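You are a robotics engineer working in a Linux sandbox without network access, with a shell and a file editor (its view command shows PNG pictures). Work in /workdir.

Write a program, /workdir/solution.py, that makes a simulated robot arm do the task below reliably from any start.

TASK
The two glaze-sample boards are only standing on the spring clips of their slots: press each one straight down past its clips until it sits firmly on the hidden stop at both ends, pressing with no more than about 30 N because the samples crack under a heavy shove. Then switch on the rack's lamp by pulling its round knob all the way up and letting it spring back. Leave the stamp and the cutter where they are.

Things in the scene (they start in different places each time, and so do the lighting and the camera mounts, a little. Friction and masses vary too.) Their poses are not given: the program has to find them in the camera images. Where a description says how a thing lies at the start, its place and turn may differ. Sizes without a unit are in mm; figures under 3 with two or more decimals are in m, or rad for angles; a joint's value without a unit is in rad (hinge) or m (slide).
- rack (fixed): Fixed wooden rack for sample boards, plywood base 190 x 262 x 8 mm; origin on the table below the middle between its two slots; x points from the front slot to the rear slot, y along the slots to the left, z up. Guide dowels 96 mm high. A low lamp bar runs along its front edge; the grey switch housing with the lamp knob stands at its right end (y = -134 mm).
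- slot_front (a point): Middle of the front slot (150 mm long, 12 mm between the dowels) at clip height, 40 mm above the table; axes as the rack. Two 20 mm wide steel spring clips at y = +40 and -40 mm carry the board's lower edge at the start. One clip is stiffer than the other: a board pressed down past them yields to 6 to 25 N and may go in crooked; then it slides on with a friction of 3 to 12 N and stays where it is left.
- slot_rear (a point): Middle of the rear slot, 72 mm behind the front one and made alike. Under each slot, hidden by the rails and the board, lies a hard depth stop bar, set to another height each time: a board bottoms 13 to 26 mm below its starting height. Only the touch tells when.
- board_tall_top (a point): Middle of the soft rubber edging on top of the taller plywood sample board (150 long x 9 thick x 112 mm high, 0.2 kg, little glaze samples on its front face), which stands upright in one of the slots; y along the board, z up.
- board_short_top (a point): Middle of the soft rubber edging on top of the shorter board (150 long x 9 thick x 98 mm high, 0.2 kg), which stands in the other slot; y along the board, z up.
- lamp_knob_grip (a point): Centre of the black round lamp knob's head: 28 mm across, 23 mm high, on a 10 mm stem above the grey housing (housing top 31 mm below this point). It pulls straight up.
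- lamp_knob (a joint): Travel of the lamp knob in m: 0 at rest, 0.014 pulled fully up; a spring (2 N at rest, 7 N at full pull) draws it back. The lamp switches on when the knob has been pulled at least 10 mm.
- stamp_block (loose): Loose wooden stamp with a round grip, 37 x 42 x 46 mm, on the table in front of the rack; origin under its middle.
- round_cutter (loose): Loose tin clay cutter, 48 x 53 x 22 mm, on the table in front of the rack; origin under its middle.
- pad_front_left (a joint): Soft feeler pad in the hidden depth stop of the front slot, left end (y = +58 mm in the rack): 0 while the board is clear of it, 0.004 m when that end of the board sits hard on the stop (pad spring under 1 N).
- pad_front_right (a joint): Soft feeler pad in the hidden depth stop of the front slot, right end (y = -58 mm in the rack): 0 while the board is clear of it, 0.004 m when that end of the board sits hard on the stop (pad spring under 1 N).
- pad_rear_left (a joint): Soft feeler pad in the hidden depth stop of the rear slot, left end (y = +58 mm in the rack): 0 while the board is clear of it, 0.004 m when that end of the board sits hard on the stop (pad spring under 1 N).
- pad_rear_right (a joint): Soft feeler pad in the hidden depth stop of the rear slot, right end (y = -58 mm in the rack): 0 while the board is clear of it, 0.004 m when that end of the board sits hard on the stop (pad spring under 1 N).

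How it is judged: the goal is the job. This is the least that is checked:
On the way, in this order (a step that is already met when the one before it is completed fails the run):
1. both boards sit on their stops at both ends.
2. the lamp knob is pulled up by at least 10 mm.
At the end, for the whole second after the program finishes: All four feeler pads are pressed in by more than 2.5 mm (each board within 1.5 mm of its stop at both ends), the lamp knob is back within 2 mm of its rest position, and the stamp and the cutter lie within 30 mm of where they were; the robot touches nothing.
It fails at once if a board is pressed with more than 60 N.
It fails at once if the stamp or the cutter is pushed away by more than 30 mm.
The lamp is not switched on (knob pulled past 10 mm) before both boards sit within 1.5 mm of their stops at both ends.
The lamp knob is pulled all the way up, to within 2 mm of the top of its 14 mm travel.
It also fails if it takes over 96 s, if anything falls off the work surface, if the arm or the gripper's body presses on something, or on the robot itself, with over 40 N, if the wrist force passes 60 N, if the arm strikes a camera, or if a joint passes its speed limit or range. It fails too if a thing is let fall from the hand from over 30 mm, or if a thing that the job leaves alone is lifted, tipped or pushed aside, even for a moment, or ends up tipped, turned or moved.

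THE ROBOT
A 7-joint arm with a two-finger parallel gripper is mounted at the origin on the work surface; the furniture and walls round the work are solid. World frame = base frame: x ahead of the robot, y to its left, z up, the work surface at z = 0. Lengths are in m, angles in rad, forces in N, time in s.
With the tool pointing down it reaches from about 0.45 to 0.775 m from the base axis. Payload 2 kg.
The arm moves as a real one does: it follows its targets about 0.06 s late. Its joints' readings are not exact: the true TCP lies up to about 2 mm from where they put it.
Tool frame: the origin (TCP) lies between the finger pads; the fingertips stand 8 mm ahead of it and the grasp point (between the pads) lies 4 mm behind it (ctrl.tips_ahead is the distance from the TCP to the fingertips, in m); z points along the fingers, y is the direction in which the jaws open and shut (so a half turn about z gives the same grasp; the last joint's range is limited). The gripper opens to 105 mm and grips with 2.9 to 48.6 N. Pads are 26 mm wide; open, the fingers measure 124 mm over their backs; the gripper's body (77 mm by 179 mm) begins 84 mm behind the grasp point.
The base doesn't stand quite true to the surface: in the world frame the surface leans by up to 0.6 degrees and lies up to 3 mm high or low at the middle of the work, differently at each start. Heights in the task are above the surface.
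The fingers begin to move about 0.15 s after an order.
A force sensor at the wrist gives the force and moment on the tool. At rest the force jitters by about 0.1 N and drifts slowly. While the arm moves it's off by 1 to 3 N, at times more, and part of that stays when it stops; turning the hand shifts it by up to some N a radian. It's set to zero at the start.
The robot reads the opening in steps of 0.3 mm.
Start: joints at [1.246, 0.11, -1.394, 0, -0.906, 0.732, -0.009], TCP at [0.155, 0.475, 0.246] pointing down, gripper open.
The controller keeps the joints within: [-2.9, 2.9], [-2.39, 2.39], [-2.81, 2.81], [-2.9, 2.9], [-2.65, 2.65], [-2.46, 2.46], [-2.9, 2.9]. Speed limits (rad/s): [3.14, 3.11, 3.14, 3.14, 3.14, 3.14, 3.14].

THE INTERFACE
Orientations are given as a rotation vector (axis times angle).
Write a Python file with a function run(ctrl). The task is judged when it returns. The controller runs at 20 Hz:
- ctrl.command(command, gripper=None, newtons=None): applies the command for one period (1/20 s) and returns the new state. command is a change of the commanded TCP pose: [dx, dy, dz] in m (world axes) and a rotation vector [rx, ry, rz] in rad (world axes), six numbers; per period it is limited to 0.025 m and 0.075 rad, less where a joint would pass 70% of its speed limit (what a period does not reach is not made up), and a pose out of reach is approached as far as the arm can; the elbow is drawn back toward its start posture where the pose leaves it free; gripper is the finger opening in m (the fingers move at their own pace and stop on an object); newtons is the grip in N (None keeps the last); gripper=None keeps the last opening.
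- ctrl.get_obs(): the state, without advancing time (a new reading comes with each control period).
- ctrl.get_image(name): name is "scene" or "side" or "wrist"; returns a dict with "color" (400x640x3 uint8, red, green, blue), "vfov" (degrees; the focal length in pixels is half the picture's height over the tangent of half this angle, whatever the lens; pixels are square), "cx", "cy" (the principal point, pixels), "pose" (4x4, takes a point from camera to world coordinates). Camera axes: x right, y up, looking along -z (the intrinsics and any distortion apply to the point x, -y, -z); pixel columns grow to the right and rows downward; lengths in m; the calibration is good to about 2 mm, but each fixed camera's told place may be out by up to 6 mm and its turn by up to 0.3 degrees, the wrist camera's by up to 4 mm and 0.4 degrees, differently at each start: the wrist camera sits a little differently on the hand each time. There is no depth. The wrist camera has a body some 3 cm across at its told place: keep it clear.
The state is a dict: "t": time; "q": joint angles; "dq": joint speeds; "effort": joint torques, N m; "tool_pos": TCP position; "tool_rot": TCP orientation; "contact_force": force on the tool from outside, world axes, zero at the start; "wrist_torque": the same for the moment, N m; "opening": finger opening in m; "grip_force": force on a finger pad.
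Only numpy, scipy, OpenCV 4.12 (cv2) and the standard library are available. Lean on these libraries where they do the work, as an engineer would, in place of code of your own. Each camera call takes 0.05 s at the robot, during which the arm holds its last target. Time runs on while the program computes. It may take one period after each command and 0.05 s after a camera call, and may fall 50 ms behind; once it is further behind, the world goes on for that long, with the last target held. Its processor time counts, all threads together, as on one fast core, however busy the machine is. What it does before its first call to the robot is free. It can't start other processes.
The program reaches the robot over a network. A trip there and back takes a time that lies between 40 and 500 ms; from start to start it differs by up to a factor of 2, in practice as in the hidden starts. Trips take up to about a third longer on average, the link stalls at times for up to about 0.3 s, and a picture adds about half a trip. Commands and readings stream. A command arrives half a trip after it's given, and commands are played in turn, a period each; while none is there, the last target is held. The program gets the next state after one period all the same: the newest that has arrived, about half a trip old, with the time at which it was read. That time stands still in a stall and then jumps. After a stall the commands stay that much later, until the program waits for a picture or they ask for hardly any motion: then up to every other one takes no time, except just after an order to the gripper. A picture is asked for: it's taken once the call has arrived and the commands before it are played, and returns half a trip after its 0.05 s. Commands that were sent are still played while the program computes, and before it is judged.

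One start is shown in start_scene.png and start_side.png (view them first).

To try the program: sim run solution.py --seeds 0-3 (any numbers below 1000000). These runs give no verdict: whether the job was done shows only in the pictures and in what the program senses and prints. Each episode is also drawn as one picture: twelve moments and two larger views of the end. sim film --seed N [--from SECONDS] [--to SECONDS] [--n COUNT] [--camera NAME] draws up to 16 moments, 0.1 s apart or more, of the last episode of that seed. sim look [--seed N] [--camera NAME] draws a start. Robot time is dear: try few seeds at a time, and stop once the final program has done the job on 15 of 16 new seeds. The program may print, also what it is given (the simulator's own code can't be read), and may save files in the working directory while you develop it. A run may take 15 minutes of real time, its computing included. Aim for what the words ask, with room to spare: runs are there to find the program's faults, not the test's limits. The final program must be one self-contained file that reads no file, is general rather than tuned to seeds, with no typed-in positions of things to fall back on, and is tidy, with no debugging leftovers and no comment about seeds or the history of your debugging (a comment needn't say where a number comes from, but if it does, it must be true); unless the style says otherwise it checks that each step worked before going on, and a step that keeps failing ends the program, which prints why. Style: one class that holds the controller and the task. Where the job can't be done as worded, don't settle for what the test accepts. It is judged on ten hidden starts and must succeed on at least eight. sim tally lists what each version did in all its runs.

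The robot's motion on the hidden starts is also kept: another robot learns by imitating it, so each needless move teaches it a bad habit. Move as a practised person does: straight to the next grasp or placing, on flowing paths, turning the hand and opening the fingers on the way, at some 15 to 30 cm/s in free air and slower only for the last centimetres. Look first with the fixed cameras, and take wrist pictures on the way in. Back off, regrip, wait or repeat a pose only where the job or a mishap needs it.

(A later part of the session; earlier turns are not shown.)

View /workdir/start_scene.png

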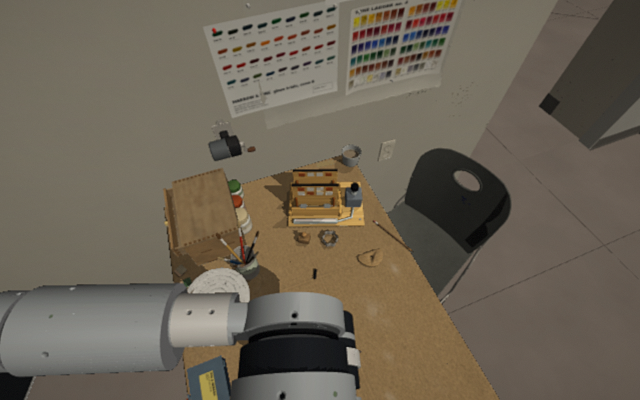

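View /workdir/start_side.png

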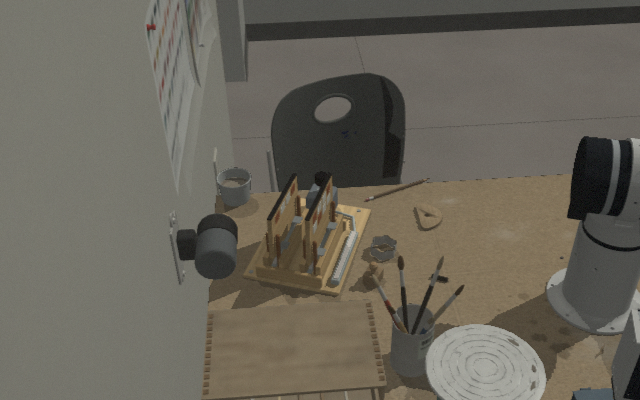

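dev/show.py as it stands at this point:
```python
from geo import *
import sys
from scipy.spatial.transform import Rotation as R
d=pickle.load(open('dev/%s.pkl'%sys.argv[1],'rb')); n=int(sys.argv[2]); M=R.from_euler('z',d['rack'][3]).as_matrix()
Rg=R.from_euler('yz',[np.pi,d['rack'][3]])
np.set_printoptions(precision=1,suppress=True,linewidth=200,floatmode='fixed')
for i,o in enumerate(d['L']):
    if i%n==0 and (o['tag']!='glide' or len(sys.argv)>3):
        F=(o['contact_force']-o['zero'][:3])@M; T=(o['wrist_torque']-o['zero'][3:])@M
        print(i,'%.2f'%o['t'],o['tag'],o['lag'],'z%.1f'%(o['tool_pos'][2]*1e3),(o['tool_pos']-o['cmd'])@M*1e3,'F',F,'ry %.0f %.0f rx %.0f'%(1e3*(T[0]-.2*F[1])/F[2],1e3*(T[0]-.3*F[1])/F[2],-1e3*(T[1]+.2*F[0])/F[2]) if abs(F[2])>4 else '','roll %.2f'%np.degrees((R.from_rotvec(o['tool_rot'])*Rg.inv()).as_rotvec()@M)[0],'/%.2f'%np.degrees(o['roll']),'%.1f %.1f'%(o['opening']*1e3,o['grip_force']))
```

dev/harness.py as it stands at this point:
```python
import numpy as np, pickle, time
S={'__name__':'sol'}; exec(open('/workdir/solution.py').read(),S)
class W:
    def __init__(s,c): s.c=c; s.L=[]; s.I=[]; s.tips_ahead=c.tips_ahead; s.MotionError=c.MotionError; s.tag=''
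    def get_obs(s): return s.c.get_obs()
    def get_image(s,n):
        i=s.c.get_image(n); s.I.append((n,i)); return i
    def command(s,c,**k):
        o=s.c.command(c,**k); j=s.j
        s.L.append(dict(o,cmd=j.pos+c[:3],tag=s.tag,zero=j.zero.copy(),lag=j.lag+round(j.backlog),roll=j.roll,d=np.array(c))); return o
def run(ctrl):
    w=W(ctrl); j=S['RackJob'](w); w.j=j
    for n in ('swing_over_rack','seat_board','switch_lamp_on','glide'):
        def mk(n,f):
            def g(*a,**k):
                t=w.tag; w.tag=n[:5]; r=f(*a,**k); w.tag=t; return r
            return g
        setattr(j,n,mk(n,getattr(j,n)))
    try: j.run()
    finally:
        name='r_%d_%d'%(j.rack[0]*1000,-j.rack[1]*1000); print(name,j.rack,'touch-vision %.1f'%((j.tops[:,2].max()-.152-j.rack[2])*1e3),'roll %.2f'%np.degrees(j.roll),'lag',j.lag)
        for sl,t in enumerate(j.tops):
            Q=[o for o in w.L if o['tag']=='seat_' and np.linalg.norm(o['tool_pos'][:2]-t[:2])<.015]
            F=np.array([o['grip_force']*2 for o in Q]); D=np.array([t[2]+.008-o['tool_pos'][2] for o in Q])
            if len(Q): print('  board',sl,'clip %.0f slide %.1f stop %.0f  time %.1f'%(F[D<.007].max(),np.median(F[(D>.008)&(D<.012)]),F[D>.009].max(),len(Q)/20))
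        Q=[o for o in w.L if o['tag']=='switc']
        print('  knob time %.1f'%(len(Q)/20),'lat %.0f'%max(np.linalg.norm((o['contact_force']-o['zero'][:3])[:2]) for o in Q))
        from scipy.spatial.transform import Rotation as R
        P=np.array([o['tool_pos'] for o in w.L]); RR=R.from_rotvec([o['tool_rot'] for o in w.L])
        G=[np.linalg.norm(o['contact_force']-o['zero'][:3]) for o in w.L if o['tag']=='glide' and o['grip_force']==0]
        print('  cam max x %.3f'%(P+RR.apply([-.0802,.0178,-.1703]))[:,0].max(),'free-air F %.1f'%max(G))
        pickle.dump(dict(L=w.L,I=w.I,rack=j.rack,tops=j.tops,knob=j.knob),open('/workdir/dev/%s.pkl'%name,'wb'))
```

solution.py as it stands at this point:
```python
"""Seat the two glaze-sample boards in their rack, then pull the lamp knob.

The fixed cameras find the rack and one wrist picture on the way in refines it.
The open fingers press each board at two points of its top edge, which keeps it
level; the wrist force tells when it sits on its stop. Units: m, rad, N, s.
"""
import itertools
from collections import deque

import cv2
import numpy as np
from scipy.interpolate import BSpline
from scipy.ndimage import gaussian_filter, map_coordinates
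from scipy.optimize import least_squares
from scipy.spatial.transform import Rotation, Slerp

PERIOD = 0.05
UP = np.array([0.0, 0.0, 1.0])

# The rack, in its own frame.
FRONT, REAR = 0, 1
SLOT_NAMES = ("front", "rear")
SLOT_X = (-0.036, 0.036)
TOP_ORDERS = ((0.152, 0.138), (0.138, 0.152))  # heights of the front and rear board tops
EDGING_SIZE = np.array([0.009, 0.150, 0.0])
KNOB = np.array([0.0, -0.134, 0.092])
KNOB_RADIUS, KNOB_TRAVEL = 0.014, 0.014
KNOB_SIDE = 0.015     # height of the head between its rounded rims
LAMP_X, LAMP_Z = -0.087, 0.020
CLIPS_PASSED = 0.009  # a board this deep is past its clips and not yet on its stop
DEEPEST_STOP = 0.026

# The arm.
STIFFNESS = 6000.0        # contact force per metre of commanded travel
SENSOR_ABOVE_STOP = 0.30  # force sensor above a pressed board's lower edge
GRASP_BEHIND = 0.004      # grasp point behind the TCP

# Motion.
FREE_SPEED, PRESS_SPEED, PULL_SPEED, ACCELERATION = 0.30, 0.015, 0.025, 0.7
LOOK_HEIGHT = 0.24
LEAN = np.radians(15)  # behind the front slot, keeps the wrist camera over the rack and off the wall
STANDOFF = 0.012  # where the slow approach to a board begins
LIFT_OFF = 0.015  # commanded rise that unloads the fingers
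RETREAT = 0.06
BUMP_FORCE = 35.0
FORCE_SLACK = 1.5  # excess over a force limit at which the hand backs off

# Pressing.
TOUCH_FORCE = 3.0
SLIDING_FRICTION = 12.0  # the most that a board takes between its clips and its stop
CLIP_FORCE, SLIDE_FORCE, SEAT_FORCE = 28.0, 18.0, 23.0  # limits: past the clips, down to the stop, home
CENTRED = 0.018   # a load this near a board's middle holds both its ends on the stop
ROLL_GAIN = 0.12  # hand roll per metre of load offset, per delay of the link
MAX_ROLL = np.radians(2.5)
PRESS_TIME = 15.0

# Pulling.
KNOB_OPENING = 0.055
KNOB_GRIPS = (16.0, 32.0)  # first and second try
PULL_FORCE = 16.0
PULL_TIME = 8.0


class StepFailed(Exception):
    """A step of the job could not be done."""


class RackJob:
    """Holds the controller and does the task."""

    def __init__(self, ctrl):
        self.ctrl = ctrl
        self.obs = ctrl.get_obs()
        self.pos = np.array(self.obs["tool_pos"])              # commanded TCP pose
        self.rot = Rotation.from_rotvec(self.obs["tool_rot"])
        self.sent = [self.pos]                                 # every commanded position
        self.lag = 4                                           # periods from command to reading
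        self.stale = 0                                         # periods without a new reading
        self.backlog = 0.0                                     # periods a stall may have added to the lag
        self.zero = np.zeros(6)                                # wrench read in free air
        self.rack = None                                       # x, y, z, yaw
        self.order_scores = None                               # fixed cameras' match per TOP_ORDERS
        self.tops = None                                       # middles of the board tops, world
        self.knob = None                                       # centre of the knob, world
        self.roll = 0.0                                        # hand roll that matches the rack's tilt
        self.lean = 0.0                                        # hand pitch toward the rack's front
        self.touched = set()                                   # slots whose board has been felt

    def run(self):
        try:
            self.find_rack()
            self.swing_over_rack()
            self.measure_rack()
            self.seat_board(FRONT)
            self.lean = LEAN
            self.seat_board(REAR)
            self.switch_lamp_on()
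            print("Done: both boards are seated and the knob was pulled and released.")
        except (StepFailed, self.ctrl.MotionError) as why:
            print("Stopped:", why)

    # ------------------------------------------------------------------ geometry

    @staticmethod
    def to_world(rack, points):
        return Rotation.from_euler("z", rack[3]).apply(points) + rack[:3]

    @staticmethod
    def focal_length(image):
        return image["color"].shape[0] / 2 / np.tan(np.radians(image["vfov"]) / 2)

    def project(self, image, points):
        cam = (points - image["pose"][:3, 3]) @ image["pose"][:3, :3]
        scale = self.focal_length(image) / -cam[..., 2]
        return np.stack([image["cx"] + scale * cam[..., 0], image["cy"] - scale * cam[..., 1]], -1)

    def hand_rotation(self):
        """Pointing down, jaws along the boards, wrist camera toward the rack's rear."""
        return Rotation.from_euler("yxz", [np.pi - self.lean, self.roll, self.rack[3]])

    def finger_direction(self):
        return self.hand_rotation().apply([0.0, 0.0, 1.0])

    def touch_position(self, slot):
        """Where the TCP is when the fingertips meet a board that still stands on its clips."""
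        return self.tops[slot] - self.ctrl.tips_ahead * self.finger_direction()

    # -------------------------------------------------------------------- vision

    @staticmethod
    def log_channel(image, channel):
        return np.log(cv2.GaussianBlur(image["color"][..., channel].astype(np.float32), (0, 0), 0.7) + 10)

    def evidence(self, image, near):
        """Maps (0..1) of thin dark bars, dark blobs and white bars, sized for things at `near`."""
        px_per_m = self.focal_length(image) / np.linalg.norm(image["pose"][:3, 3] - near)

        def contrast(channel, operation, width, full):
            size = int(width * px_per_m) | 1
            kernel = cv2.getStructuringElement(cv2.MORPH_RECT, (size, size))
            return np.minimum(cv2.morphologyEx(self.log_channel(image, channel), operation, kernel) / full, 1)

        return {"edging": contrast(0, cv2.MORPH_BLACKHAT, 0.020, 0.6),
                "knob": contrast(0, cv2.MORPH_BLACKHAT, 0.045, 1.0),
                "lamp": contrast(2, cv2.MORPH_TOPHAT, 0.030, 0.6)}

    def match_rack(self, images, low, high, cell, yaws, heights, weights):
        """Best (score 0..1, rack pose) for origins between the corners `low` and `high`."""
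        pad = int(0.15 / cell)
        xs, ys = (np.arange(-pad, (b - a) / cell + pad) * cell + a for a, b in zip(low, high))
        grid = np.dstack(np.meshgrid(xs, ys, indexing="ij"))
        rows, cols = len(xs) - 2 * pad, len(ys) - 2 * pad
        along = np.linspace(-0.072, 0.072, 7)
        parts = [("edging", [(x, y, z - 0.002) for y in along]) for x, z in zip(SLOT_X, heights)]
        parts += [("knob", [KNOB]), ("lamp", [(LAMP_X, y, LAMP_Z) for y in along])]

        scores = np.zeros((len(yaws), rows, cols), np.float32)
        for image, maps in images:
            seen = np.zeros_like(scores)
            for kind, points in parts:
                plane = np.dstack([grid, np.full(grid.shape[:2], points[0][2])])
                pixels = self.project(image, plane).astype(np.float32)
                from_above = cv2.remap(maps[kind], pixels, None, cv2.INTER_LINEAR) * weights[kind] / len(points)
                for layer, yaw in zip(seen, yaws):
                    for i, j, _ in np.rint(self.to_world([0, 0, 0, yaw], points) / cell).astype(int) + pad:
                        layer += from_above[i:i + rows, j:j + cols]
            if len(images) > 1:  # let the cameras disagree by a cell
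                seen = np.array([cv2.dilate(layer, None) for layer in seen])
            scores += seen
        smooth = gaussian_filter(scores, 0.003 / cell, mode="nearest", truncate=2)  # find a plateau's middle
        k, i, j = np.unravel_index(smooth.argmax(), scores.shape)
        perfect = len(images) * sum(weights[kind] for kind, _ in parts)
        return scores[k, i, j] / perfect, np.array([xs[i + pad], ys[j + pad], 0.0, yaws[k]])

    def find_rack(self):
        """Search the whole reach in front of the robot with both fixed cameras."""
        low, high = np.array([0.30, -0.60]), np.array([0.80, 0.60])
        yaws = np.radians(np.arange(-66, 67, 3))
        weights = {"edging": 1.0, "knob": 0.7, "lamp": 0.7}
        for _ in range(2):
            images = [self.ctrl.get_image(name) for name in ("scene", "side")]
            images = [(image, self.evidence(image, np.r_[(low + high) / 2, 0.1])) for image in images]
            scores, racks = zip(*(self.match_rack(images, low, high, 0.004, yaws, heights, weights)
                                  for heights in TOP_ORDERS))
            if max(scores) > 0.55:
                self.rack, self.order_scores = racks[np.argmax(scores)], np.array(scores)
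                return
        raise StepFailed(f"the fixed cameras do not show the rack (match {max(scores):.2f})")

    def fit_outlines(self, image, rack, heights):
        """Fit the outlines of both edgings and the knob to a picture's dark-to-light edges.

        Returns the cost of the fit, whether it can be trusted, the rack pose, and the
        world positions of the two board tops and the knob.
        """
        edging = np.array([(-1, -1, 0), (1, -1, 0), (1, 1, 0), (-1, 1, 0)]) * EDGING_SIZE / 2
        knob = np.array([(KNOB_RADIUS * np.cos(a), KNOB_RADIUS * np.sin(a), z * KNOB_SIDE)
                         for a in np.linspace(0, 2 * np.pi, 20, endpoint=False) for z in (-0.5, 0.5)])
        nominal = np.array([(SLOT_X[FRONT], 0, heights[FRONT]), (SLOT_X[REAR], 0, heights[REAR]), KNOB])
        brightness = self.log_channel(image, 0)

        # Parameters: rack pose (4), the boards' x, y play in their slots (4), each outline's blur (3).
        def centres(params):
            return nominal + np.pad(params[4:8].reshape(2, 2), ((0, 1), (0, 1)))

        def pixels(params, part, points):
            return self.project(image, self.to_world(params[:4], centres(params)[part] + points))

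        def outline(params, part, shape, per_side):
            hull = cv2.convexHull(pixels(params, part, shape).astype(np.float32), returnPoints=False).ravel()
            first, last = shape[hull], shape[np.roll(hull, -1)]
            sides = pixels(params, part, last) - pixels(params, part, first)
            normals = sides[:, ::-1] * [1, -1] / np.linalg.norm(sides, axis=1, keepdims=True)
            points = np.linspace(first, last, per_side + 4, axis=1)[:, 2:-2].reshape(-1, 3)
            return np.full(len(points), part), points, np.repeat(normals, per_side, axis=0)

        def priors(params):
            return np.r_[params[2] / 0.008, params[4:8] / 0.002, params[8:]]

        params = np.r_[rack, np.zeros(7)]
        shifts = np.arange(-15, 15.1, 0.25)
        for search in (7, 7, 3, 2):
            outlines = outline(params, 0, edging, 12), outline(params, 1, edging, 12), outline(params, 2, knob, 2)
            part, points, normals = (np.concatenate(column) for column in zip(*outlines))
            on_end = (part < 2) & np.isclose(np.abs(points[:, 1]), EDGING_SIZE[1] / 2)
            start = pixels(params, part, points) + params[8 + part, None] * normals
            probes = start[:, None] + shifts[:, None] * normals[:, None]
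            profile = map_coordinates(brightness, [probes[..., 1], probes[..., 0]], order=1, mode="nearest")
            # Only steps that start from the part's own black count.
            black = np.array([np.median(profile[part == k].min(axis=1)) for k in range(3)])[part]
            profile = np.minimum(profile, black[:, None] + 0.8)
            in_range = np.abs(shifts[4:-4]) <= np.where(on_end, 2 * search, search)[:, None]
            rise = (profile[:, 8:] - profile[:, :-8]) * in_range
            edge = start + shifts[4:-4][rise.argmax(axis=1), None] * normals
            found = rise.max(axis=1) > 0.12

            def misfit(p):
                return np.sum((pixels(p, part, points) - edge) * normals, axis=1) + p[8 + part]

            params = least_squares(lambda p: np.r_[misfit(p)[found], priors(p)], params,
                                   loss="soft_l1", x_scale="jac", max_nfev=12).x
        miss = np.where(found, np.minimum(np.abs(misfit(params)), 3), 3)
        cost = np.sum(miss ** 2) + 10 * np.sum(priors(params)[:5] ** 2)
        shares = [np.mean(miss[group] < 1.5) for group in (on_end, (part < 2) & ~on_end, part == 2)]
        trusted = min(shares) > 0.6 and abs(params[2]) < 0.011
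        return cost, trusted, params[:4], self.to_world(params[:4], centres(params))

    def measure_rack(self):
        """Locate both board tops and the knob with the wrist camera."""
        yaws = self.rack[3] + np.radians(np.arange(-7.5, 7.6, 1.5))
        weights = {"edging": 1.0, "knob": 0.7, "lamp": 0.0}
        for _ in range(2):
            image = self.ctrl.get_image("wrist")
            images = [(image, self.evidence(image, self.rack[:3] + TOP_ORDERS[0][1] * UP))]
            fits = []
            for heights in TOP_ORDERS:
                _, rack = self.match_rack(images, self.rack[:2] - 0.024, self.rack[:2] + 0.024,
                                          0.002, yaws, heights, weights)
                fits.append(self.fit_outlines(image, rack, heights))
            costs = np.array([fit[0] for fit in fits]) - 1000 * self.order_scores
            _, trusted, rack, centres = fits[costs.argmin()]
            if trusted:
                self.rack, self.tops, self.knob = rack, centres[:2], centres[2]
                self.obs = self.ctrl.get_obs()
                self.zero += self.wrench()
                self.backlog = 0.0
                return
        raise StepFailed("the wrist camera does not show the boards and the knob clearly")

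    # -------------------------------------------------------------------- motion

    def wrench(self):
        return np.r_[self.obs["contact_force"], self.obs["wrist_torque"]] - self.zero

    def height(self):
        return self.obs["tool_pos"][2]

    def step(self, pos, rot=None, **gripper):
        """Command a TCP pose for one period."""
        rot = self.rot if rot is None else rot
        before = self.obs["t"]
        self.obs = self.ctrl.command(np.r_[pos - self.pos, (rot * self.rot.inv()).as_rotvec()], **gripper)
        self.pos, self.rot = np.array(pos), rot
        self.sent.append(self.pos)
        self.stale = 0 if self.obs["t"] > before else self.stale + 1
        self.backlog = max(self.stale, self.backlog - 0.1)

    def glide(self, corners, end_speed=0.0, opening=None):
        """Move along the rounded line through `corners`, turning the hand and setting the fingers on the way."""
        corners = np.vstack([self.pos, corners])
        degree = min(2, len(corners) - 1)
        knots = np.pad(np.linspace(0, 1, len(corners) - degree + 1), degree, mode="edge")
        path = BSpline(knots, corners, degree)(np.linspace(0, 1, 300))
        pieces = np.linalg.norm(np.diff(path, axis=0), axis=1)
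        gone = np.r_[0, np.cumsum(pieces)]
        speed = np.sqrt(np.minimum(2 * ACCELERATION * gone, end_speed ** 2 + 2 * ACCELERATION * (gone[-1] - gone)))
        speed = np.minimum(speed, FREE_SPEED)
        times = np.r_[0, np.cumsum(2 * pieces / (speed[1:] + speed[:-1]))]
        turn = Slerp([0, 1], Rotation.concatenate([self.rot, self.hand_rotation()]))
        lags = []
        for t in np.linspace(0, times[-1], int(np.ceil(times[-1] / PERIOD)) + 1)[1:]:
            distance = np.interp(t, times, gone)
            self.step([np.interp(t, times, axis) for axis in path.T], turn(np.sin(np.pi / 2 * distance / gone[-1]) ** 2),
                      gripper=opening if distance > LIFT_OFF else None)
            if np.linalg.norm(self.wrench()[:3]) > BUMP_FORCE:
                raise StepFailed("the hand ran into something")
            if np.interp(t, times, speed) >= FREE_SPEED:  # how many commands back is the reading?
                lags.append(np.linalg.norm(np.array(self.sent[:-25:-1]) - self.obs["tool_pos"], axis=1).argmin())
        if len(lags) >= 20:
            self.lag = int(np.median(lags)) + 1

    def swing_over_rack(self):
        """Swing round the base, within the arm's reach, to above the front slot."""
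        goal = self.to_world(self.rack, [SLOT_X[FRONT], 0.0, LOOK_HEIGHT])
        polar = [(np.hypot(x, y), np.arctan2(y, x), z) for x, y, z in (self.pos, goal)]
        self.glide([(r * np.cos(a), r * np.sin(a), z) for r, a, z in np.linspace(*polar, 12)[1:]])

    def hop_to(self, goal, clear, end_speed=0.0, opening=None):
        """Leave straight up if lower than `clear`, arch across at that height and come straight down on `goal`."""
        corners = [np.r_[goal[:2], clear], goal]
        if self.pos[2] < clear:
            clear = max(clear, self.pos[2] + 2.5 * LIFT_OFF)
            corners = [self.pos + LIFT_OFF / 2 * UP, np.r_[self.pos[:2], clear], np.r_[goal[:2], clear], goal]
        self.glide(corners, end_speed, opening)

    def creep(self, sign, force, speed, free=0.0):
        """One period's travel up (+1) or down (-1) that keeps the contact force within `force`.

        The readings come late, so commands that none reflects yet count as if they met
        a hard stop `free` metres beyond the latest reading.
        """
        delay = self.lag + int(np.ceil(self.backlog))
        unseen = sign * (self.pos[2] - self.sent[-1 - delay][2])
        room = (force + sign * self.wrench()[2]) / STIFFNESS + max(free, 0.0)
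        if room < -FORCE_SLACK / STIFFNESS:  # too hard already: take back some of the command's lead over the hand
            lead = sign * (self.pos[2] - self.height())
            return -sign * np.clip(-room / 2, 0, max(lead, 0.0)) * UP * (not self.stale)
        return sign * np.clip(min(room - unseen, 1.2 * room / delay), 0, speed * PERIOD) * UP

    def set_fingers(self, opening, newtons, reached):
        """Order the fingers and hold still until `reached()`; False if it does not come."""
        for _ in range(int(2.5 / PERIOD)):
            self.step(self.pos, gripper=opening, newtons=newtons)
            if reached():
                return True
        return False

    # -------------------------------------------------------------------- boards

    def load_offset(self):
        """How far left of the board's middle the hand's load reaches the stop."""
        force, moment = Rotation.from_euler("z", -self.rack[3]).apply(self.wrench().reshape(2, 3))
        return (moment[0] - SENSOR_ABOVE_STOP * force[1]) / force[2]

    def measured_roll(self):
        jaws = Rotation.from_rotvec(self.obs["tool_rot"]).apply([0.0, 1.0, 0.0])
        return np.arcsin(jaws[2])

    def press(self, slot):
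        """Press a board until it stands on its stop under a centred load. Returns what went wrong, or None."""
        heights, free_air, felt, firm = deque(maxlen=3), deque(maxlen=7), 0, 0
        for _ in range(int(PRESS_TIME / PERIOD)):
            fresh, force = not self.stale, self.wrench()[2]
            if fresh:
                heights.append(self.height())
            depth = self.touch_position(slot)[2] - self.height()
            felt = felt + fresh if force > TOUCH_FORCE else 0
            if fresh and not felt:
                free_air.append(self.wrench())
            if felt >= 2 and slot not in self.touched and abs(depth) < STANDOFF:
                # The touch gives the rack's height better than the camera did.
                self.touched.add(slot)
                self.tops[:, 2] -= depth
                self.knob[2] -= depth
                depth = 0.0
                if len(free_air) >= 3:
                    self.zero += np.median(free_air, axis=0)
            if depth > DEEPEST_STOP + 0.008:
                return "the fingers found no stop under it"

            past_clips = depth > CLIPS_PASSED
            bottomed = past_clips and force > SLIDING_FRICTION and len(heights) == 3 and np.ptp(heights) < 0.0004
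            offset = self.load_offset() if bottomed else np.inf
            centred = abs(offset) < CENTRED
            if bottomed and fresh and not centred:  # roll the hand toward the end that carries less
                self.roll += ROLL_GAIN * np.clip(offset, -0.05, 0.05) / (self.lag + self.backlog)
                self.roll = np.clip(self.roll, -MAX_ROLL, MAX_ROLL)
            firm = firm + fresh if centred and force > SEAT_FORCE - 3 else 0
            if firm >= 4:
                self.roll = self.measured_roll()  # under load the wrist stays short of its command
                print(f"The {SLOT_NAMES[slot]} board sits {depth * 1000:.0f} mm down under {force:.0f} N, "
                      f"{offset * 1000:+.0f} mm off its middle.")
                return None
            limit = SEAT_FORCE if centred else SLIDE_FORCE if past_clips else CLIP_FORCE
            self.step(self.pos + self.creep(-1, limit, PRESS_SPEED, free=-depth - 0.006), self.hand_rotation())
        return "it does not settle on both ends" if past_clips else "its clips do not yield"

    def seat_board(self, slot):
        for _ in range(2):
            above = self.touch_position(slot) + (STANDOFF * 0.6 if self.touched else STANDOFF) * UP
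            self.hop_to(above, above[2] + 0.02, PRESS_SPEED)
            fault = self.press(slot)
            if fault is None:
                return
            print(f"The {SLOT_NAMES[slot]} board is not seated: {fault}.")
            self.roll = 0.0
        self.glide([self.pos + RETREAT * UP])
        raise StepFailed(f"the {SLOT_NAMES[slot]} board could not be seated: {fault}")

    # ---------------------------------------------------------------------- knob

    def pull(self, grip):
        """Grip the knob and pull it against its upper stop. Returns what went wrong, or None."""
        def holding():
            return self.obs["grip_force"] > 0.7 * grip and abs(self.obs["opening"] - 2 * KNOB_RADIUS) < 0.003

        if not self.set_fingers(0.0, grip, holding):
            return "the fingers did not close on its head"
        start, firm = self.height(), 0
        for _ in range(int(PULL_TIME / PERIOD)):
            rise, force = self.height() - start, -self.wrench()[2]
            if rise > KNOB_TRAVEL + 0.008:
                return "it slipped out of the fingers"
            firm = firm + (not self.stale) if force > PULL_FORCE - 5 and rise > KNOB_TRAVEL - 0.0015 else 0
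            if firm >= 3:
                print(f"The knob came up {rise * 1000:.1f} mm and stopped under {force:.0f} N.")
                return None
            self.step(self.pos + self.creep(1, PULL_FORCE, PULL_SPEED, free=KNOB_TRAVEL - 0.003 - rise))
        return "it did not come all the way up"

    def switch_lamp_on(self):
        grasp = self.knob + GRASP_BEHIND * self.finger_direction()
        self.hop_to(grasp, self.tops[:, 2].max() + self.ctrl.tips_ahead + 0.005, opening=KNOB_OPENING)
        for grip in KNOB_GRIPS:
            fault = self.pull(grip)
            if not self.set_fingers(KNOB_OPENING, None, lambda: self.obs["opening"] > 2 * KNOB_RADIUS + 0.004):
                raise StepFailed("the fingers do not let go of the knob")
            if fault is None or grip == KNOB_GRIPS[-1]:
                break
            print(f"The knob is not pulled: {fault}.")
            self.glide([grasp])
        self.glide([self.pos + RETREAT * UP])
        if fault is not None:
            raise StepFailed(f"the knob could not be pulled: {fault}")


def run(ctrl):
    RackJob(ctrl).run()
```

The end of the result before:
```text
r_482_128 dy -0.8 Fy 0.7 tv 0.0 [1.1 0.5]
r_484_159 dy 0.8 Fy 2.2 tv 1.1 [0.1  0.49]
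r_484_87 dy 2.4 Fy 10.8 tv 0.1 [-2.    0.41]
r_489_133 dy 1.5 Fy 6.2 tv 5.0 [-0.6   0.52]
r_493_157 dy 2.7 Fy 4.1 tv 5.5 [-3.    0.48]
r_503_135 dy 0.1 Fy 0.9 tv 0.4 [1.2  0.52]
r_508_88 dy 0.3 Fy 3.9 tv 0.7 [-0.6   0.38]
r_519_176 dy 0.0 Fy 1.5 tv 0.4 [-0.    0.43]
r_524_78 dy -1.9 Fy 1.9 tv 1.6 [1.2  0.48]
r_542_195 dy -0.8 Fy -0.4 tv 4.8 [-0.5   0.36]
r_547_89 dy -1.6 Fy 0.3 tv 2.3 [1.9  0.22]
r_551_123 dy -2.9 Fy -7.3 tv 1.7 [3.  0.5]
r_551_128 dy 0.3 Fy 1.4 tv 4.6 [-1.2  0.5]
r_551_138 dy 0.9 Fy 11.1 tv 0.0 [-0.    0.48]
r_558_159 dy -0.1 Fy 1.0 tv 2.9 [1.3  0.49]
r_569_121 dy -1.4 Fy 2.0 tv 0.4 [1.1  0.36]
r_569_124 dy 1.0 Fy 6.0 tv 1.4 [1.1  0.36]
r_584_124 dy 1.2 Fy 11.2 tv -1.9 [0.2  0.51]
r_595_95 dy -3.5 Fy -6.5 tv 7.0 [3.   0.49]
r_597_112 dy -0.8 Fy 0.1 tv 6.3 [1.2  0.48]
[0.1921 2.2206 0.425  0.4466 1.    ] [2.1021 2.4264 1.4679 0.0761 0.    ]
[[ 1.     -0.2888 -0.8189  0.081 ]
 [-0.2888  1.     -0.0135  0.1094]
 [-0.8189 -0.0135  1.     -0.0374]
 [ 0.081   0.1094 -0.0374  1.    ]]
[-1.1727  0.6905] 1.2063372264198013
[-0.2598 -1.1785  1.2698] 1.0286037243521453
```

```bash
cd /workdir; python3 - <<'E'
s=open('solution.py').read()
s=s.replace("np.radians(15)","np.radians(10)")
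s=s.replace('''    def measure_rack(self):''','''    def true_to_fingers(self, image):
        """The wrist picture with its camera's place corrected along the jaws, by where it shows a pad's tip."""
        hand = Rotation.from_rotvec(self.obs["tool_rot"])
        shifts = np.linspace(-0.007, 0.007, 71)
        x, y = np.meshgrid(np.linspace(-0.006, 0.006, 9), self.obs["opening"] / 2 + shifts)
        tip = np.dstack([x, y, np.full_like(x, self.ctrl.tips_ahead - 0.001)])
        probes = self.project(image, tip @ hand.as_matrix().T + self.obs["tool_pos"])
        blueness = self.log_channel(image, 2) - self.log_channel(image, 0)
        profile = map_coordinates(blueness, [probes[..., 1], probes[..., 0]], order=1).mean(axis=1)
        rise = profile[6:] - profile[:-6]
        if rise.max() < 0.15:
            return image
        pose = image["pose"].copy()
        pose[:3, 3] -= hand.apply([0.0, shifts[3:-3][rise.argmax()], 0.0])
        return {**image, "pose": pose}

    def measure_rack(self):''')
s=s.replace('''            image = self.ctrl.get_image("wrist")
''','''            image = self.ctrl.get_image("wrist")
            self.obs = self.ctrl.get_obs()
            image = self.true_to_fingers(image)
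''').replace('''                self.obs = self.ctrl.get_obs()
                self.zero''','''                self.zero''')
s=s.replace('''    def press(self, slot):''','''    def give_way(self, slot):
        """One period's travel across a board that relieves a push on its face, which would wedge it."""
        across = self.to_world([0, 0, 0, self.rack[3]], [1.0, 0.0, 0.0])
        push = self.wrench()[:3] @ across
        excess = push - np.clip(push, -FORCE_SLACK, FORCE_SLACK)
        shift = np.clip(excess / STIFFNESS * 3 / (self.lag + self.backlog), -0.0005, 0.0005)
        aside = (self.pos - self.touch_position(slot)) @ across
        return (np.clip(aside + shift, -MAX_GIVE, MAX_GIVE) - aside) * across

    def press(self, slot):''')
s=s.replace('''            self.step(self.pos + self.creep(-1, limit, PRESS_SPEED, free=-depth - 0.006), self.hand_rotation())
''','''            travel = self.creep(-1, limit, PRESS_SPEED, free=-depth - STANDOFF / 2)
            if felt and fresh:
                travel += self.give_way(slot)
            self.step(self.pos + travel, self.hand_rotation())
''')
s=s.replace("PRESS_TIME = 15.0","MAX_GIVE = 0.005  # how far the hand may give way across a board\nPRESS_TIME = 15.0")
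s=s.replace("excess over a force limit at which the hand backs off","excess force at which the hand gives way")
open('solution.py','w').write(s)
h=open('dev/harness.py').read()
h=h.replace("s.I.append((n,i));","s.I.append((n,i)); o=s.c.get_obs(); from scipy.spatial.transform import Rotation as R; n=='wrist' and print('  cam in tool',np.round(1e3*R.from_rotvec(o['tool_rot']).inv().apply(i['pose'][:3,3]-o['tool_pos']),1));")
open('dev/harness.py','w').write(h)
E
sim run dev/harness.py --seeds 24,25,28,29 | grep -v -e drawn -e printed; python3 dev/show.py r_595_98 2 | sed -n '36,130p'
```

```text
seed 24: ran (17.07 s, 0.26 s of it while the program computed)
  peaks (forces smoothed over 0.04 s; joint_speed as a share of its limit): {'wrist_N': 30.1, 'joint_speed': 0.19}
      cam in tool [ -79.7   19.5 -171.1]
    The front board sits 16 mm down under 21 N, -5 mm off its middle.
    The rear board sits 17 mm down under 25 N, +1 mm off its middle.
    The knob came up 14.3 mm and stopped under 17 N.
    Done: both boards are seated and the knob was pulled and released.
    r_595_100 [ 5.95013916e-01 -1.00661027e-01 -2.62076375e-04 -6.95819285e-02] touch-vision 6.3 roll 0.49 lag 4
      board 0 clip 12 slide 1.5 stop 21  time 3.4
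      board 1 clip 21 slide 1.9 stop 25  time 3.4
      knob time 1.9 lat 6
      cam max x 0.681 free-air F 5.5
seed 25: ran (17.87 s, 0.27 s of it while the program computed)
  peaks (forces smoothed over 0.04 s; joint_speed as a share of its limit): {'wrist_N': 31.62, 'joint_speed': 0.2}
      cam in tool [ -79.4   19.1 -171.3]
    The front board sits 15 mm down under 24 N, +16 mm off its middle.
    The rear board sits 17 mm down under 27 N, +6 mm off its middle.
    The knob came up 14.3 mm and stopped under 15 N.
    Done: both boards are seated and the knob was pulled and released.
    r_549_128 [ 0.54956063 -0.12811379  0.00064322 -0.32231429] touch-vision 1.6 roll -0.44 lag 4
      board 0 clip 13 slide 2.4 stop 24  time 4.2
      board 1 clip 19 slide 2.2 stop 27  time 3.4
      knob time 1.9 lat 7
      cam max x 0.637 free-air F 4.5
seed 28: ran (16.89 s, 0.25 s of it while the program computed)
  peaks (forces smoothed over 0.04 s; joint_speed as a share of its limit): {'wrist_N': 28.54, 'joint_speed': 0.19}
      cam in tool [ -79.8   19.5 -171.1]
    The front board sits 16 mm down under 22 N, -2 mm off its middle.
    The rear board sits 21 mm down under 24 N, -6 mm off its middle.
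    The knob came up 14.3 mm and stopped under 13 N.
    Done: both boards are seated and the knob was pulled and released.
    r_597_116 [ 0.59743227 -0.11603154  0.00158063  0.00482883] touch-vision 5.7 roll -0.09 lag 4
      board 0 clip 15 slide 1.9 stop 21  time 2.9
      board 1 clip 21 slide 1.9 stop 24  time 3.6
      knob time 1.9 lat 13
      cam max x 0.682 free-air F 3.6
seed 29: ran (17.87 s, 0.25 s of it while the program computed)
  peaks (forces smoothed over 0.04 s; joint_speed as a share of its limit): {'wrist_N': 29.66, 'joint_speed': 0.2}
      cam in tool [ -80.8   19.2 -170.8]
    The front board sits 21 mm down under 23 N, +13 mm off its middle.
    The rear board sits 17 mm down under 24 N, -2 mm off its middle.
    The knob came up 14.3 mm and stopped under 14 N.
    Done: both boards are seated and the knob was pulled and released.
    r_501_129 [ 5.01903273e-01 -1.29896109e-01  2.68144337e-03 -3.39534751e-04] touch-vision 0.5 roll -0.80 lag 4
      board 0 clip 14 slide 1.9 stop 24  time 4.3
      board 1 clip 16 slide 1.8 stop 24  time 3.2
      knob time 2.2 lat 9
      cam max x 0.587 free-air F 9.8
4 run
Traceback (most recent call last):
  File "/workdir/dev/show.py", line 4, in <module>
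    d=pickle.load(open('dev/%s.pkl'%sys.argv[1],'rb')); n=int(sys.argv[2]); M=R.from_euler('z',d['rack'][3]).as_matrix()
                  ~~~~^^^^^^^^^^^^^^^^^^^^^^^^^^^^^^^
FileNotFoundError: [Errno 2] No such file or directory: 'dev/r_595_98.pkl'
```

```bash
cd /workdir; python3 dev/show.py r_549_128 2 all | sed -n '62,150p'; python3 dev/show.py r_501_129 1 all | awk '/glide/' | sed -n '70,135p'
```

```text
122 6.86 seat_ 4 z148.0 [1.3 0.3 3.3] F [-1.5  5.8 17.7] ry -11 -44 rx -1 roll 0.01 /-0.45 105.2 8.7
124 6.96 seat_ 4 z148.0 [2.0 0.2 3.2] F [-1.3  8.0 17.8] ry -5 -50 rx 0 roll -0.01 /-0.61 105.2 8.8
126 7.06 seat_ 4 z147.9 [2.2 0.1 3.2] F [-1.1  8.0 17.1] ry 9 -38 rx 2 roll -0.09 /-0.77 105.2 8.5
128 7.16 seat_ 4 z147.8 [2.2 0.1 3.2] F [-0.8  8.1 17.5] ry 12 -34 rx -1 roll -0.26 /-0.91 105.2 8.7
130 7.22 seat_ 4 z147.8 [2.2 0.1 3.1] F [-0.6  7.8 18.8] ry 21 -20 rx -3 roll -0.35 /-1.01 105.2 9.2
132 7.22 seat_ 5 z147.8 [2.2 0.1 3.1] F [-0.6  7.8 18.8] ry 21 -20 rx -3 roll -0.35 /-1.04 105.2 9.2
134 7.47 seat_ 7 z147.8 [2.2 0.2 3.1] F [-1.2  6.9 19.7] ry 44 9 rx 1 roll -0.50 /-1.04 105.2 9.7
136 7.56 seat_ 7 z147.8 [2.2 0.1 3.3] F [-1.3  7.0 19.7] ry 42 6 rx -1 roll -0.50 /-1.04 105.2 9.7
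138 7.66 seat_ 7 z147.8 [2.2 0.1 3.5] F [-1.3  6.9 19.4] ry 51 15 rx 0 roll -0.55 /-1.04 105.2 9.7
140 7.76 seat_ 6 z147.8 [2.2 0.1 3.7] F [-1.3  7.0 19.6] ry 50 14 rx 0 roll -0.56 /-1.04 105.2 9.7
142 7.86 seat_ 6 z147.8 [2.2 0.1 3.7] F [-1.4  6.9 19.6] ry 50 14 rx 0 roll -0.56 /-1.04 105.2 9.7
144 7.97 seat_ 6 z147.8 [2.2 0.1 3.9] F [-1.3  6.9 19.7] ry 49 14 rx -0 roll -0.56 /-1.04 105.2 9.7
146 8.06 seat_ 6 z147.8 [2.2 0.1 4.1] F [-1.3  7.0 19.7] ry 49 14 rx -1 roll -0.56 /-1.04 105.2 9.7
148 8.16 seat_ 6 z147.7 [2.3 0.1 4.2] F [-1.8  6.7 22.7] ry 48 18 rx -1 roll -0.56 /-1.04 105.2 11.1
150 8.26 seat_ 5 z147.7 [2.4 0.1 3.6] F [-2.5  6.7 24.5] ry 42 15 rx -0 roll -0.56 /-1.02 105.2 12.1
152 8.28 seat_ 5 z147.7 [2.6 0.1 3.5] F [-2.5  6.6 24.4] ry 43 16 rx -0 roll -0.56 /-1.02 105.2 12.0
154 8.28 seat_ 6 z147.7 [2.6 0.1 3.5] F [-2.5  6.6 24.4] ry 43 16 rx -0 roll -0.56 /-1.02 105.2 12.0
156 8.56 seat_ 8 z147.7 [2.6 0.1 3.5] F [-2.6  6.7 24.3] ry 43 16 rx 0 roll -0.56 /-1.02 105.2 12.0
158 8.66 glide 8 z147.7 [2.6 0.1 0.1] F [-2.5  6.8 24.6] ry 42 14 rx -1 roll -0.56 /-0.55 105.2 12.0
160 8.77 glide 8 z147.7 [  2.6   0.1 -10.2] F [-2.4  6.8 24.3] ry 42 14 rx -1 roll -0.56 /-0.55 105.2 12.0
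162 8.86 glide 7 z147.7 [ -0.4   0.1 -26.4] F [-2.4  6.7 24.0] ry 43 15 rx -1 roll -0.56 /-0.55 105.2 11.9
164 8.96 glide 7 z149.6 [-25.0  -2.1 -31.7] F [ 1.5  0.4 -0.7]  roll -0.85 /-0.55 105.2 0.0
166 9.06 glide 7 z162.8 [-50.6  -3.7 -17.4] F [-0.7  0.4 -1.0]  roll -1.00 /-0.55 105.2 0.0
168 9.14 glide 7 z177.3 [-53.4  -3.0   6.1] F [-1.0 -0.7  0.6]  roll -0.92 /-0.55 105.2 0.0
170 9.27 glide 7 z184.9 [-22.1  -1.0  24.4] F [ 1.3 -0.3 -0.2]  roll -0.64 /-0.55 105.2 0.0
172 9.36 glide 6 z177.5 [-6.5  0.2 21.9] F [1.4 0.9 0.1]  roll -0.55 /-0.55 105.2 0.0
174 9.46 seat_ 6 z166.2 [ 1.9  0.9 11.4] F [ 1.0 -0.2  0.3]  roll -0.51 /-0.55 105.2 0.0
176 9.57 seat_ 6 z156.9 [0.1 0.7 2.2] F [-0.0 -0.1 -1.9]  roll -0.55 /-0.55 105.2 0.0
178 9.65 seat_ 6 z155.6 [-0.1  0.6  2.4] F [-0.2 -0.1 -0.2]  roll -0.55 /-0.55 105.2 0.0
180 9.76 seat_ 6 z155.7 [0.7 0.7 4.0] F [0.1 0.1 0.1]  roll -0.54 /-0.55 105.2 0.0
182 9.86 seat_ 5 z154.6 [0.6 0.7 4.4] F [-0.2  0.1 -0.4]  roll -0.54 /-0.55 105.2 0.0
184 9.97 seat_ 5 z152.6 [0.3 0.7 3.3] F [ 0.2 -0.1 -0.1]  roll -0.55 /-0.55 105.2 0.0
186 10.04 seat_ 5 z151.1 [0.1 0.7 3.3] F [-0.1  0.3 -0.2]  roll -0.55 /-0.55 105.2 0.0
188 10.17 seat_ 5 z149.5 [0.1 0.7 3.2] F [ 0.4  0.2 -0.3]  roll -0.55 /-0.55 105.2 0.0
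190 10.27 seat_ 5 z148.2 [0.5 0.7 3.4] F [-0.2  0.9  4.7] ry 20 1 rx 3 roll -0.54 /-0.55 105.2 2.4
192 10.36 seat_ 4 z148.0 [1.7 0.9 3.9] F [-0.3 -0.5  8.4] ry 13 19 rx 34 roll -0.52 /-0.55 105.2 4.2
194 10.47 seat_ 4 z147.9 [2.7 0.8 4.6] F [-1.0 -0.2 10.8] ry 16 17 rx 41 roll -0.52 /-0.55 105.2 5.3
196 10.57 seat_ 4 z147.8 [3.0 0.9 5.8] F [-2.0 -0.5 13.9] ry 16 19 rx 39 roll -0.52 /-0.55 105.2 7.1
198 10.67 seat_ 4 z147.5 [3.4 0.9 5.8] F [-3.9  1.0 19.0] ry -1 -6 rx 37 roll -0.51 /-0.55 105.2 9.6
200 10.76 seat_ 4 z146.8 [3.9 0.9 5.6] F [-2.2  0.2 13.2] ry -2 -3 rx 33 roll -0.52 /-0.55 105.2 6.3
202 10.86 seat_ 4 z144.8 [2.9 0.8 5.1] F [-0.6  0.1  7.7] ry 4 2 rx 26 roll -0.53 /-0.55 105.2 3.2
204 10.94 seat_ 4 z143.2 [1.7 0.7 5.0] F [0.1 0.3 4.3] ry 5 -3 rx 16 roll -0.54 /-0.55 105.2 2.0
206 11.06 seat_ 4 z140.4 [0.5 0.5 3.7] F [0.1 0.1 2.3]  roll -0.56 /-0.55 105.2 1.2
208 11.16 seat_ 4 z138.2 [-0.1  0.5  3.0] F [-0.1  0.4  2.6]  roll -0.57 /-0.55 105.2 1.1
210 11.26 seat_ 4 z136.7 [0.1 0.5 1.8] F [ 0.2 -0.1  2.4]  roll -0.56 /-0.55 105.2 1.1
212 11.36 seat_ 4 z135.6 [0.0 0.5 2.2] F [ 0.0 -0.0  2.6]  roll -0.56 /-0.55 105.2 1.2
214 11.46 seat_ 4 z135.2 [0.3 0.6 2.5] F [ 0.1 -0.5  3.3]  roll -0.55 /-0.55 105.2 1.4
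216 11.57 seat_ 4 z133.8 [0.4 0.6 2.0] F [ 0.6 -0.8  3.4]  roll -0.55 /-0.55 105.2 1.5
218 11.65 seat_ 4 z133.1 [0.2 0.6 2.8] F [ 0.4 -0.1  3.5]  roll -0.55 /-0.55 105.2 1.5
220 11.76 seat_ 4 z132.2 [0.4 0.6 2.1] F [ 0.8 -0.3  4.1] ry -17 -10 rx 18 roll -0.55 /-0.55 105.2 1.7
222 11.86 seat_ 4 z131.6 [1.0 0.4 2.4] F [ 0.1 -0.9  7.0] ry 24 36 rx 42 roll -0.57 /-0.55 105.2 3.4
224 11.97 seat_ 4 z131.6 [1.2 0.4 3.2] F [-0.2 -0.9  8.7] ry 16 26 rx 40 roll -0.57 /-0.55 105.2 4.2
226 12.06 seat_ 4 z131.5 [1.9 0.5 3.5] F [-0.5 -2.1 11.7] ry 21 39 rx 36 roll -0.56 /-0.55 105.2 5.8
228 12.16 seat_ 4 z131.4 [2.0 0.4 3.4] F [-1.7 -1.5 13.5] ry 23 34 rx 37 roll -0.57 /-0.49 105.2 6.8
230 12.26 seat_ 4 z131.4 [2.0 0.4 3.7] F [-1.9 -1.6 13.5] ry 25 37 rx 38 roll -0.57 /-0.37 105.2 6.8
232 12.36 seat_ 4 z131.3 [2.3 0.4 4.1] F [-2.5 -1.8 16.6] ry 22 34 rx 36 roll -0.57 /-0.24 105.2 8.4
234 12.46 seat_ 4 z131.3 [3.0 0.1 4.0] F [-3.2  3.3 17.9] ry 34 16 rx 37 roll -0.55 /-0.14 105.2 9.1
236 12.57 seat_ 4 z131.2 [3.7 0.1 4.3] F [-3.8  2.6 21.6] ry 19 7 rx 36 roll -0.48 /-0.14 105.2 10.9
238 12.66 seat_ 4 z131.1 [4.5 0.1 4.2] F [-4.0  2.6 24.6] ry 14 4 rx 36 roll -0.43 /-0.14 105.2 12.5
240 12.76 glide 4 z131.0 [5.1 0.1 3.2] F [-4.7  2.1 29.6] ry 11 4 rx 37 roll -0.43 /-0.44 105.2 14.9
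242 12.86 glide 4 z131.0 [ 5.2  0.1 -3.4] F [-4.2  2.2 30.0] ry 10 3 rx 36 roll -0.42 /-0.44 105.2 15.0
244 12.96 glide 4 z131.2 [  5.1   0.1 -16.1] F [-2.0  2.0 15.1] ry 17 4 rx 39 roll -0.42 /-0.44 105.2 7.7
246 13.07 glide 4 z132.5 [  1.9   9.9 -28.8] F [-1.9  0.6 -0.5]  roll -0.52 /-0.44 105.2 0.0
248 13.17 glide 4 z145.2 [  4.3  32.7 -20.8] F [-0.3  2.9 -0.9]  roll -0.53 /-0.44 105.2 0.0
250 13.26 glide 4 z160.7 [11.6 47.6 -6.5] F [-0.1  2.4 -0.9]  roll -0.36 /-0.44 95.8 0.0
252 13.36 glide 4 z169.5 [14.9 47.9  5.0] F [0.1 0.2 1.6]  roll -0.46 /-0.44 79.4 0.0
254 13.46 glide 4 z169.5 [12.3 42.8 18.5] F [-0.3  0.1  1.6]  roll -0.55 /-0.44 62.1 0.0
256 13.56 glide 4 z164.2 [ 9.1 28.5 34.8] F [-1.4 -2.5  2.5]  roll -0.64 /-0.44 56.0 0.0
258 13.66 glide 4 z149.6 [ 3.8 10.6 39.0] F [-0.5 -1.7  1.3]  roll -0.72 /-0.44 55.1 0.0
260 13.76 glide 4 z129.0 [ 1.3  0.6 31.3] F [-0.1 -1.6  0.1]  roll -0.75 /-0.44 55.1 0.0
262 13.86 glide 4 z108.9 [-0.1 -0.7 17.5] F [-0.6 -0.8 -1.0]  roll -0.60 /-0.44 54.9 0.0
264 13.94 switc 4 z97.4 [-0.7 -0.1  7.1] F [ 0.1 -0.5 -0.2]  roll -0.51 /-0.44 54.9 0.0
266 14.06 switc 4 z91.1 [-0.6  0.2  0.7] F [-0.1 -0.2 -0.7]  roll -0.47 /-0.44 54.9 0.0
268 14.16 switc 4 z91.0 [0.0 0.2 0.7] F [-0.2 -0.0 -0.0]  roll -0.47 /-0.44 54.9 0.0
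270 14.26 switc 4 z91.0 [0.1 0.3 0.7] F [-0.1  0.3  0.0]  roll -0.46 /-0.44 45.5 0.0
272 14.35 switc 4 z91.0 [0.2 0.3 0.7] F [-0.3  0.0 -0.0]  roll -0.45 /-0.44 30.4 0.0
274 14.46 switc 4 z91.0 [ 0.3  1.3 -0.5] F [-3.1  1.2  3.0]  roll -0.30 /-0.44 27.4 16.0
276 14.56 switc 4 z91.0 [ 0.3  1.4 -3.0] F [-3.2  1.0  3.5]  roll -0.30 /-0.44 27.4 16.0
278 14.66 switc 4 z91.0 [ 0.3  1.4 -5.5] F [-3.2  0.9  3.5]  roll -0.30 /-0.44 27.4 16.0
280 14.76 switc 4 z91.5 [ 0.2  1.4 -7.6] F [ 1.4  0.2 -2.9]  roll -0.30 /-0.44 27.4 16.0
282 14.85 switc 4 z93.5 [ 0.1  1.4 -8.0] F [ 3.1 -0.2 -3.5]  roll -0.30 /-0.44 27.4 16.0
284 14.97 switc 4 z98.1 [ 0.2  1.4 -5.9] F [ 3.3  0.3 -4.3] ry 76 84 rx 49 roll -0.29 /-0.44 27.4 16.0
286 15.06 switc 4 z101.4 [ 0.2  1.4 -3.6] F [ 3.9  0.2 -6.0] ry 28 31 rx 49 roll -0.30 /-0.44 27.4 16.0
288 15.16 switc 4 z104.2 [ 0.2  1.4 -0.7] F [ 3.7  1.0 -6.6] ry 24 40 rx 38 roll -0.30 /-0.44 27.4 16.0
290 15.27 switc 4 z105.0 [ 0.2  1.4 -0.8] F [ 4.0  2.8 -7.1] ry 13 52 rx 28 roll -0.31 /-0.44 27.4 16.0
292 15.36 switc 4 z105.1 [ 0.2  1.4 -1.3] F [ 4.2  2.6 -7.3] ry 11 47 rx 27 roll -0.31 /-0.44 27.4 16.0
294 15.46 switc 4 z105.3 [ 0.1  1.4 -1.1] F [  7.0   2.0 -14.7] ry 5 19 rx 30 roll -0.30 /-0.44 27.4 16.0
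296 15.56 switc 4 z105.3 [ 0.1  1.4 -1.1] F [  7.0   2.0 -14.7] ry 5 19 rx 32 roll -0.30 /-0.44 27.4 16.0
298 15.66 switc 4 z105.3 [ 0.1  1.4 -1.1] F [  6.9   2.0 -14.7] ry 6 20 rx 29 roll -0.30 /-0.44 27.4 16.0
69 4.18 glide 4 z183.4 [-1.7  1.4  8.7] F [ 1.0  0.5 -0.2]  roll 0.01 /0.00 105.2 0.0
156 8.52 glide 4 z142.6 [ 1.1  1.0 -0.3] F [-0.6  4.2 22.7] ry 31 13 rx 1 roll -0.78 /-0.78 105.2 11.4
157 8.57 glide 4 z142.6 [ 1.1  1.0 -2.8] F [-0.6  4.2 22.7] ry 31 13 rx 0 roll -0.78 /-0.78 105.2 11.4
158 8.62 glide 4 z142.6 [ 1.0  1.0 -7.0] F [-0.6  4.1 22.5] ry 32 14 rx 1 roll -0.78 /-0.78 105.2 11.4
159 8.68 glide 4 z142.7 [  1.0   1.0 -12.8] F [-0.4  4.1 16.1] ry 37 11 rx 1 roll -0.78 /-0.78 105.2 8.2
160 8.72 glide 4 z143.0 [  1.0   0.9 -20.1] F [-1.0  3.0  2.8]  roll -0.79 /-0.78 105.2 1.5
161 8.78 glide 4 z144.1 [ -1.8   0.2 -27.5] F [ 1.5 -1.0 -0.6]  roll -0.92 /-0.78 105.2 0.0
162 8.82 glide 4 z147.3 [-13.4   0.9 -29.7] F [-0.5 -0.5 -0.3]  roll -0.93 /-0.78 105.2 0.0
163 8.88 glide 4 z154.0 [-26.9   1.6 -25.2] F [-0.6 -0.8 -0.9]  roll -0.98 /-0.78 105.2 0.0
164 8.88 glide 4 z154.0 [-40.1   2.2 -25.6] F [-0.6 -0.8 -0.9]  roll -0.98 /-0.78 105.2 0.0
165 8.88 glide 5 z154.0 [-51.6   2.6 -24.5] F [-0.6 -0.8 -0.9]  roll -0.98 /-0.78 105.2 0.0
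166 8.88 glide 6 z154.0 [-61.1   3.0 -21.7] F [-0.6 -0.8 -0.9]  roll -0.98 /-0.78 105.2 0.0
167 8.88 glide 7 z154.0 [-68.0   3.3 -17.1] F [-0.6 -0.8 -0.9]  roll -0.98 /-0.78 105.2 0.0
168 9.13 glide 8 z182.4 [-44.6   2.3  16.7] F [ 0.6 -0.1  0.2]  roll -1.25 /-0.78 105.2 0.0
169 9.17 glide 8 z182.3 [-45.2   2.5  21.3] F [-2.3  0.0  0.5]  roll -1.22 /-0.78 105.2 0.0
170 9.23 glide 8 z181.6 [-33.1   2.4  23.8] F [0.9 1.6 0.4]  roll -1.07 /-0.78 105.2 0.0
171 9.28 glide 8 z180.3 [-21.0   1.7  24.0] F [ 0.3 -0.7  2.5]  roll -0.98 /-0.78 105.2 0.0
236 12.52 glide 4 z132.3 [2.9 0.4 3.2] F [-4.1  5.4 25.6] ry 16 -5 rx 37 roll -0.80 /-0.80 105.2 12.9
237 12.58 glide 4 z132.2 [3.0 0.3 0.8] F [-4.1  6.2 28.6] ry 17 -5 rx 35 roll -0.81 /-0.80 105.2 14.5
238 12.62 glide 4 z132.2 [ 3.0  0.3 -3.3] F [-4.4  5.9 29.0] ry 20 -1 rx 37 roll -0.81 /-0.80 105.2 14.7
239 12.68 glide 4 z132.2 [ 3.0  0.3 -8.9] F [-4.3  6.1 28.7] ry 18 -3 rx 36 roll -0.81 /-0.80 105.2 14.5
240 12.73 glide 4 z132.4 [  3.0   0.3 -16.0] F [-1.6  5.0 15.8] ry 26 -6 rx 39 roll -0.81 /-0.80 105.2 8.1
241 12.78 glide 4 z132.9 [  2.0   2.3 -23.9] F [ 0.8  0.2 -0.7]  roll -0.77 /-0.80 105.2 0.0
242 12.83 glide 4 z134.9 [  0.8  11.6 -27.3] F [ 0.5 -0.6 -2.8]  roll -0.62 /-0.80 105.2 0.0
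243 12.88 glide 4 z140.8 [  1.7  22.9 -24.3] F [ 0.5 -0.9 -2.9]  roll -0.53 /-0.80 105.2 0.0
244 12.93 glide 4 z150.0 [  5.0  32.9 -16.9] F [-0.6  2.4 -0.2]  roll -0.62 /-0.80 104.6 0.0
245 12.98 glide 4 z158.7 [ 8.8 37.9 -9.1] F [-0.1  1.0 -0.3]  roll -0.88 /-0.80 99.3 0.0
246 13.03 glide 4 z163.4 [11.2 41.9 -4.7] F [-0.6  0.2  1.2]  roll -1.01 /-0.80 93.1 0.0
247 13.07 glide 4 z166.3 [11.6 42.3 -1.5] F [-0.0 -0.9 -0.4]  roll -1.06 /-0.80 85.0 0.0
248 13.13 glide 4 z168.7 [10.4 39.1  3.4] F [ 0.1  0.1 -1.2]  roll -1.12 /-0.80 75.1 0.0
249 13.18 glide 4 z169.7 [ 9.7 37.5  9.6] F [-1.8  0.1 -1.0]  roll -1.16 /-0.80 66.4 0.0
250 13.23 glide 4 z169.2 [ 8.5 34.6 17.6] F [-1.5 -0.5  0.1]  roll -1.17 /-0.80 59.2 0.0
251 13.28 glide 4 z167.1 [ 6.8 31.7 26.2] F [-1.0 -0.0 -0.6]  roll -1.13 /-0.80 56.8 0.0
252 13.33 glide 4 z161.2 [ 3.1 22.2 31.1] F [-1.9 -0.8 -0.2]  roll -1.02 /-0.80 55.4 0.0
253 13.38 glide 4 z154.5 [ 2.3 13.2 34.5] F [-1.3  0.7  0.7]  roll -1.11 /-0.80 55.1 0.0
254 13.43 glide 4 z145.5 [ 2.3  5.2 34.2] F [ 0.6 -3.2  1.6]  roll -1.25 /-0.80 55.1 0.0
255 13.48 glide 4 z134.4 [ 1.3  0.8 30.3] F [ 1.2 -2.9 -0.1]  roll -1.22 /-0.80 55.1 0.0
256 13.53 glide 4 z122.8 [ 0.1 -0.6 24.3] F [-1.1  0.3 -0.4]  roll -1.07 /-0.80 54.9 0.0
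257 13.57 glide 4 z114.0 [-0.7 -0.5 19.6] F [-2.2 -0.9 -0.9]  roll -0.93 /-0.80 54.9 0.0
258 13.63 glide 4 z104.2 [-1.2  0.2 11.8] F [-0.2  0.4 -1.4]  roll -0.80 /-0.80 54.9 0.0
259 13.67 glide 4 z99.9 [-1.2  0.4  8.7] F [-1.5 -0.6 -0.3]  roll -0.77 /-0.80 54.9 0.0
304 15.93 glide 4 z109.4 [ 0.5 -0.0 -0.8] F [-0.1 -0.7  0.1]  roll -0.82 /-0.80 40.9 0.0
305 15.98 glide 4 z110.6 [ 1.2 -0.4 -2.1] F [-0.1 -0.6 -0.1]  roll -0.89 /-0.80 49.0 0.0
306 16.02 glide 4 z111.1 [ 1.3 -0.5 -5.8] F [-0.2 -0.4 -0.3]  roll -0.91 /-0.80 52.5 0.0
307 16.08 glide 4 z111.9 [  0.9  -0.2 -10.9] F [-1.0 -0.2 -0.7]  roll -0.85 /-0.80 54.3 0.0
308 16.12 glide 4 z113.4 [  0.3   0.2 -16.9] F [-1.1 -0.8 -1.3]  roll -0.78 /-0.80 54.6 0.0
309 16.18 glide 4 z117.7 [ -0.2   0.7 -21.7] F [-1.0 -0.9 -1.1]  roll -0.72 /-0.80 54.9 0.0
310 16.23 glide 4 z122.6 [ -0.5   0.5 -26.0] F [-0.2 -0.6 -0.6]  roll -0.73 /-0.80 54.9 0.0
311 16.27 glide 4 z130.3 [ -0.5   0.4 -25.8] F [-0.5 -1.1 -1.6]  roll -0.75 /-0.80 54.9 0.0
312 16.32 glide 4 z139.7 [ -0.2   0.3 -22.2] F [-0.9 -0.6 -0.2]  roll -0.77 /-0.80 54.9 0.0
313 16.38 glide 4 z151.2 [  0.5  -0.2 -14.8] F [-2.1 -0.8  1.2]  roll -0.86 /-0.80 54.9 0.0
314 16.43 glide 4 z158.6 [  1.2  -0.6 -10.0] F [-1.0 -0.5  1.3]  roll -0.94 /-0.80 54.9 0.0
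315 16.48 glide 4 z166.1 [ 1.6 -0.8 -3.3] F [-0.6 -0.2  0.4]  roll -0.99 /-0.80 54.9 0.0
```

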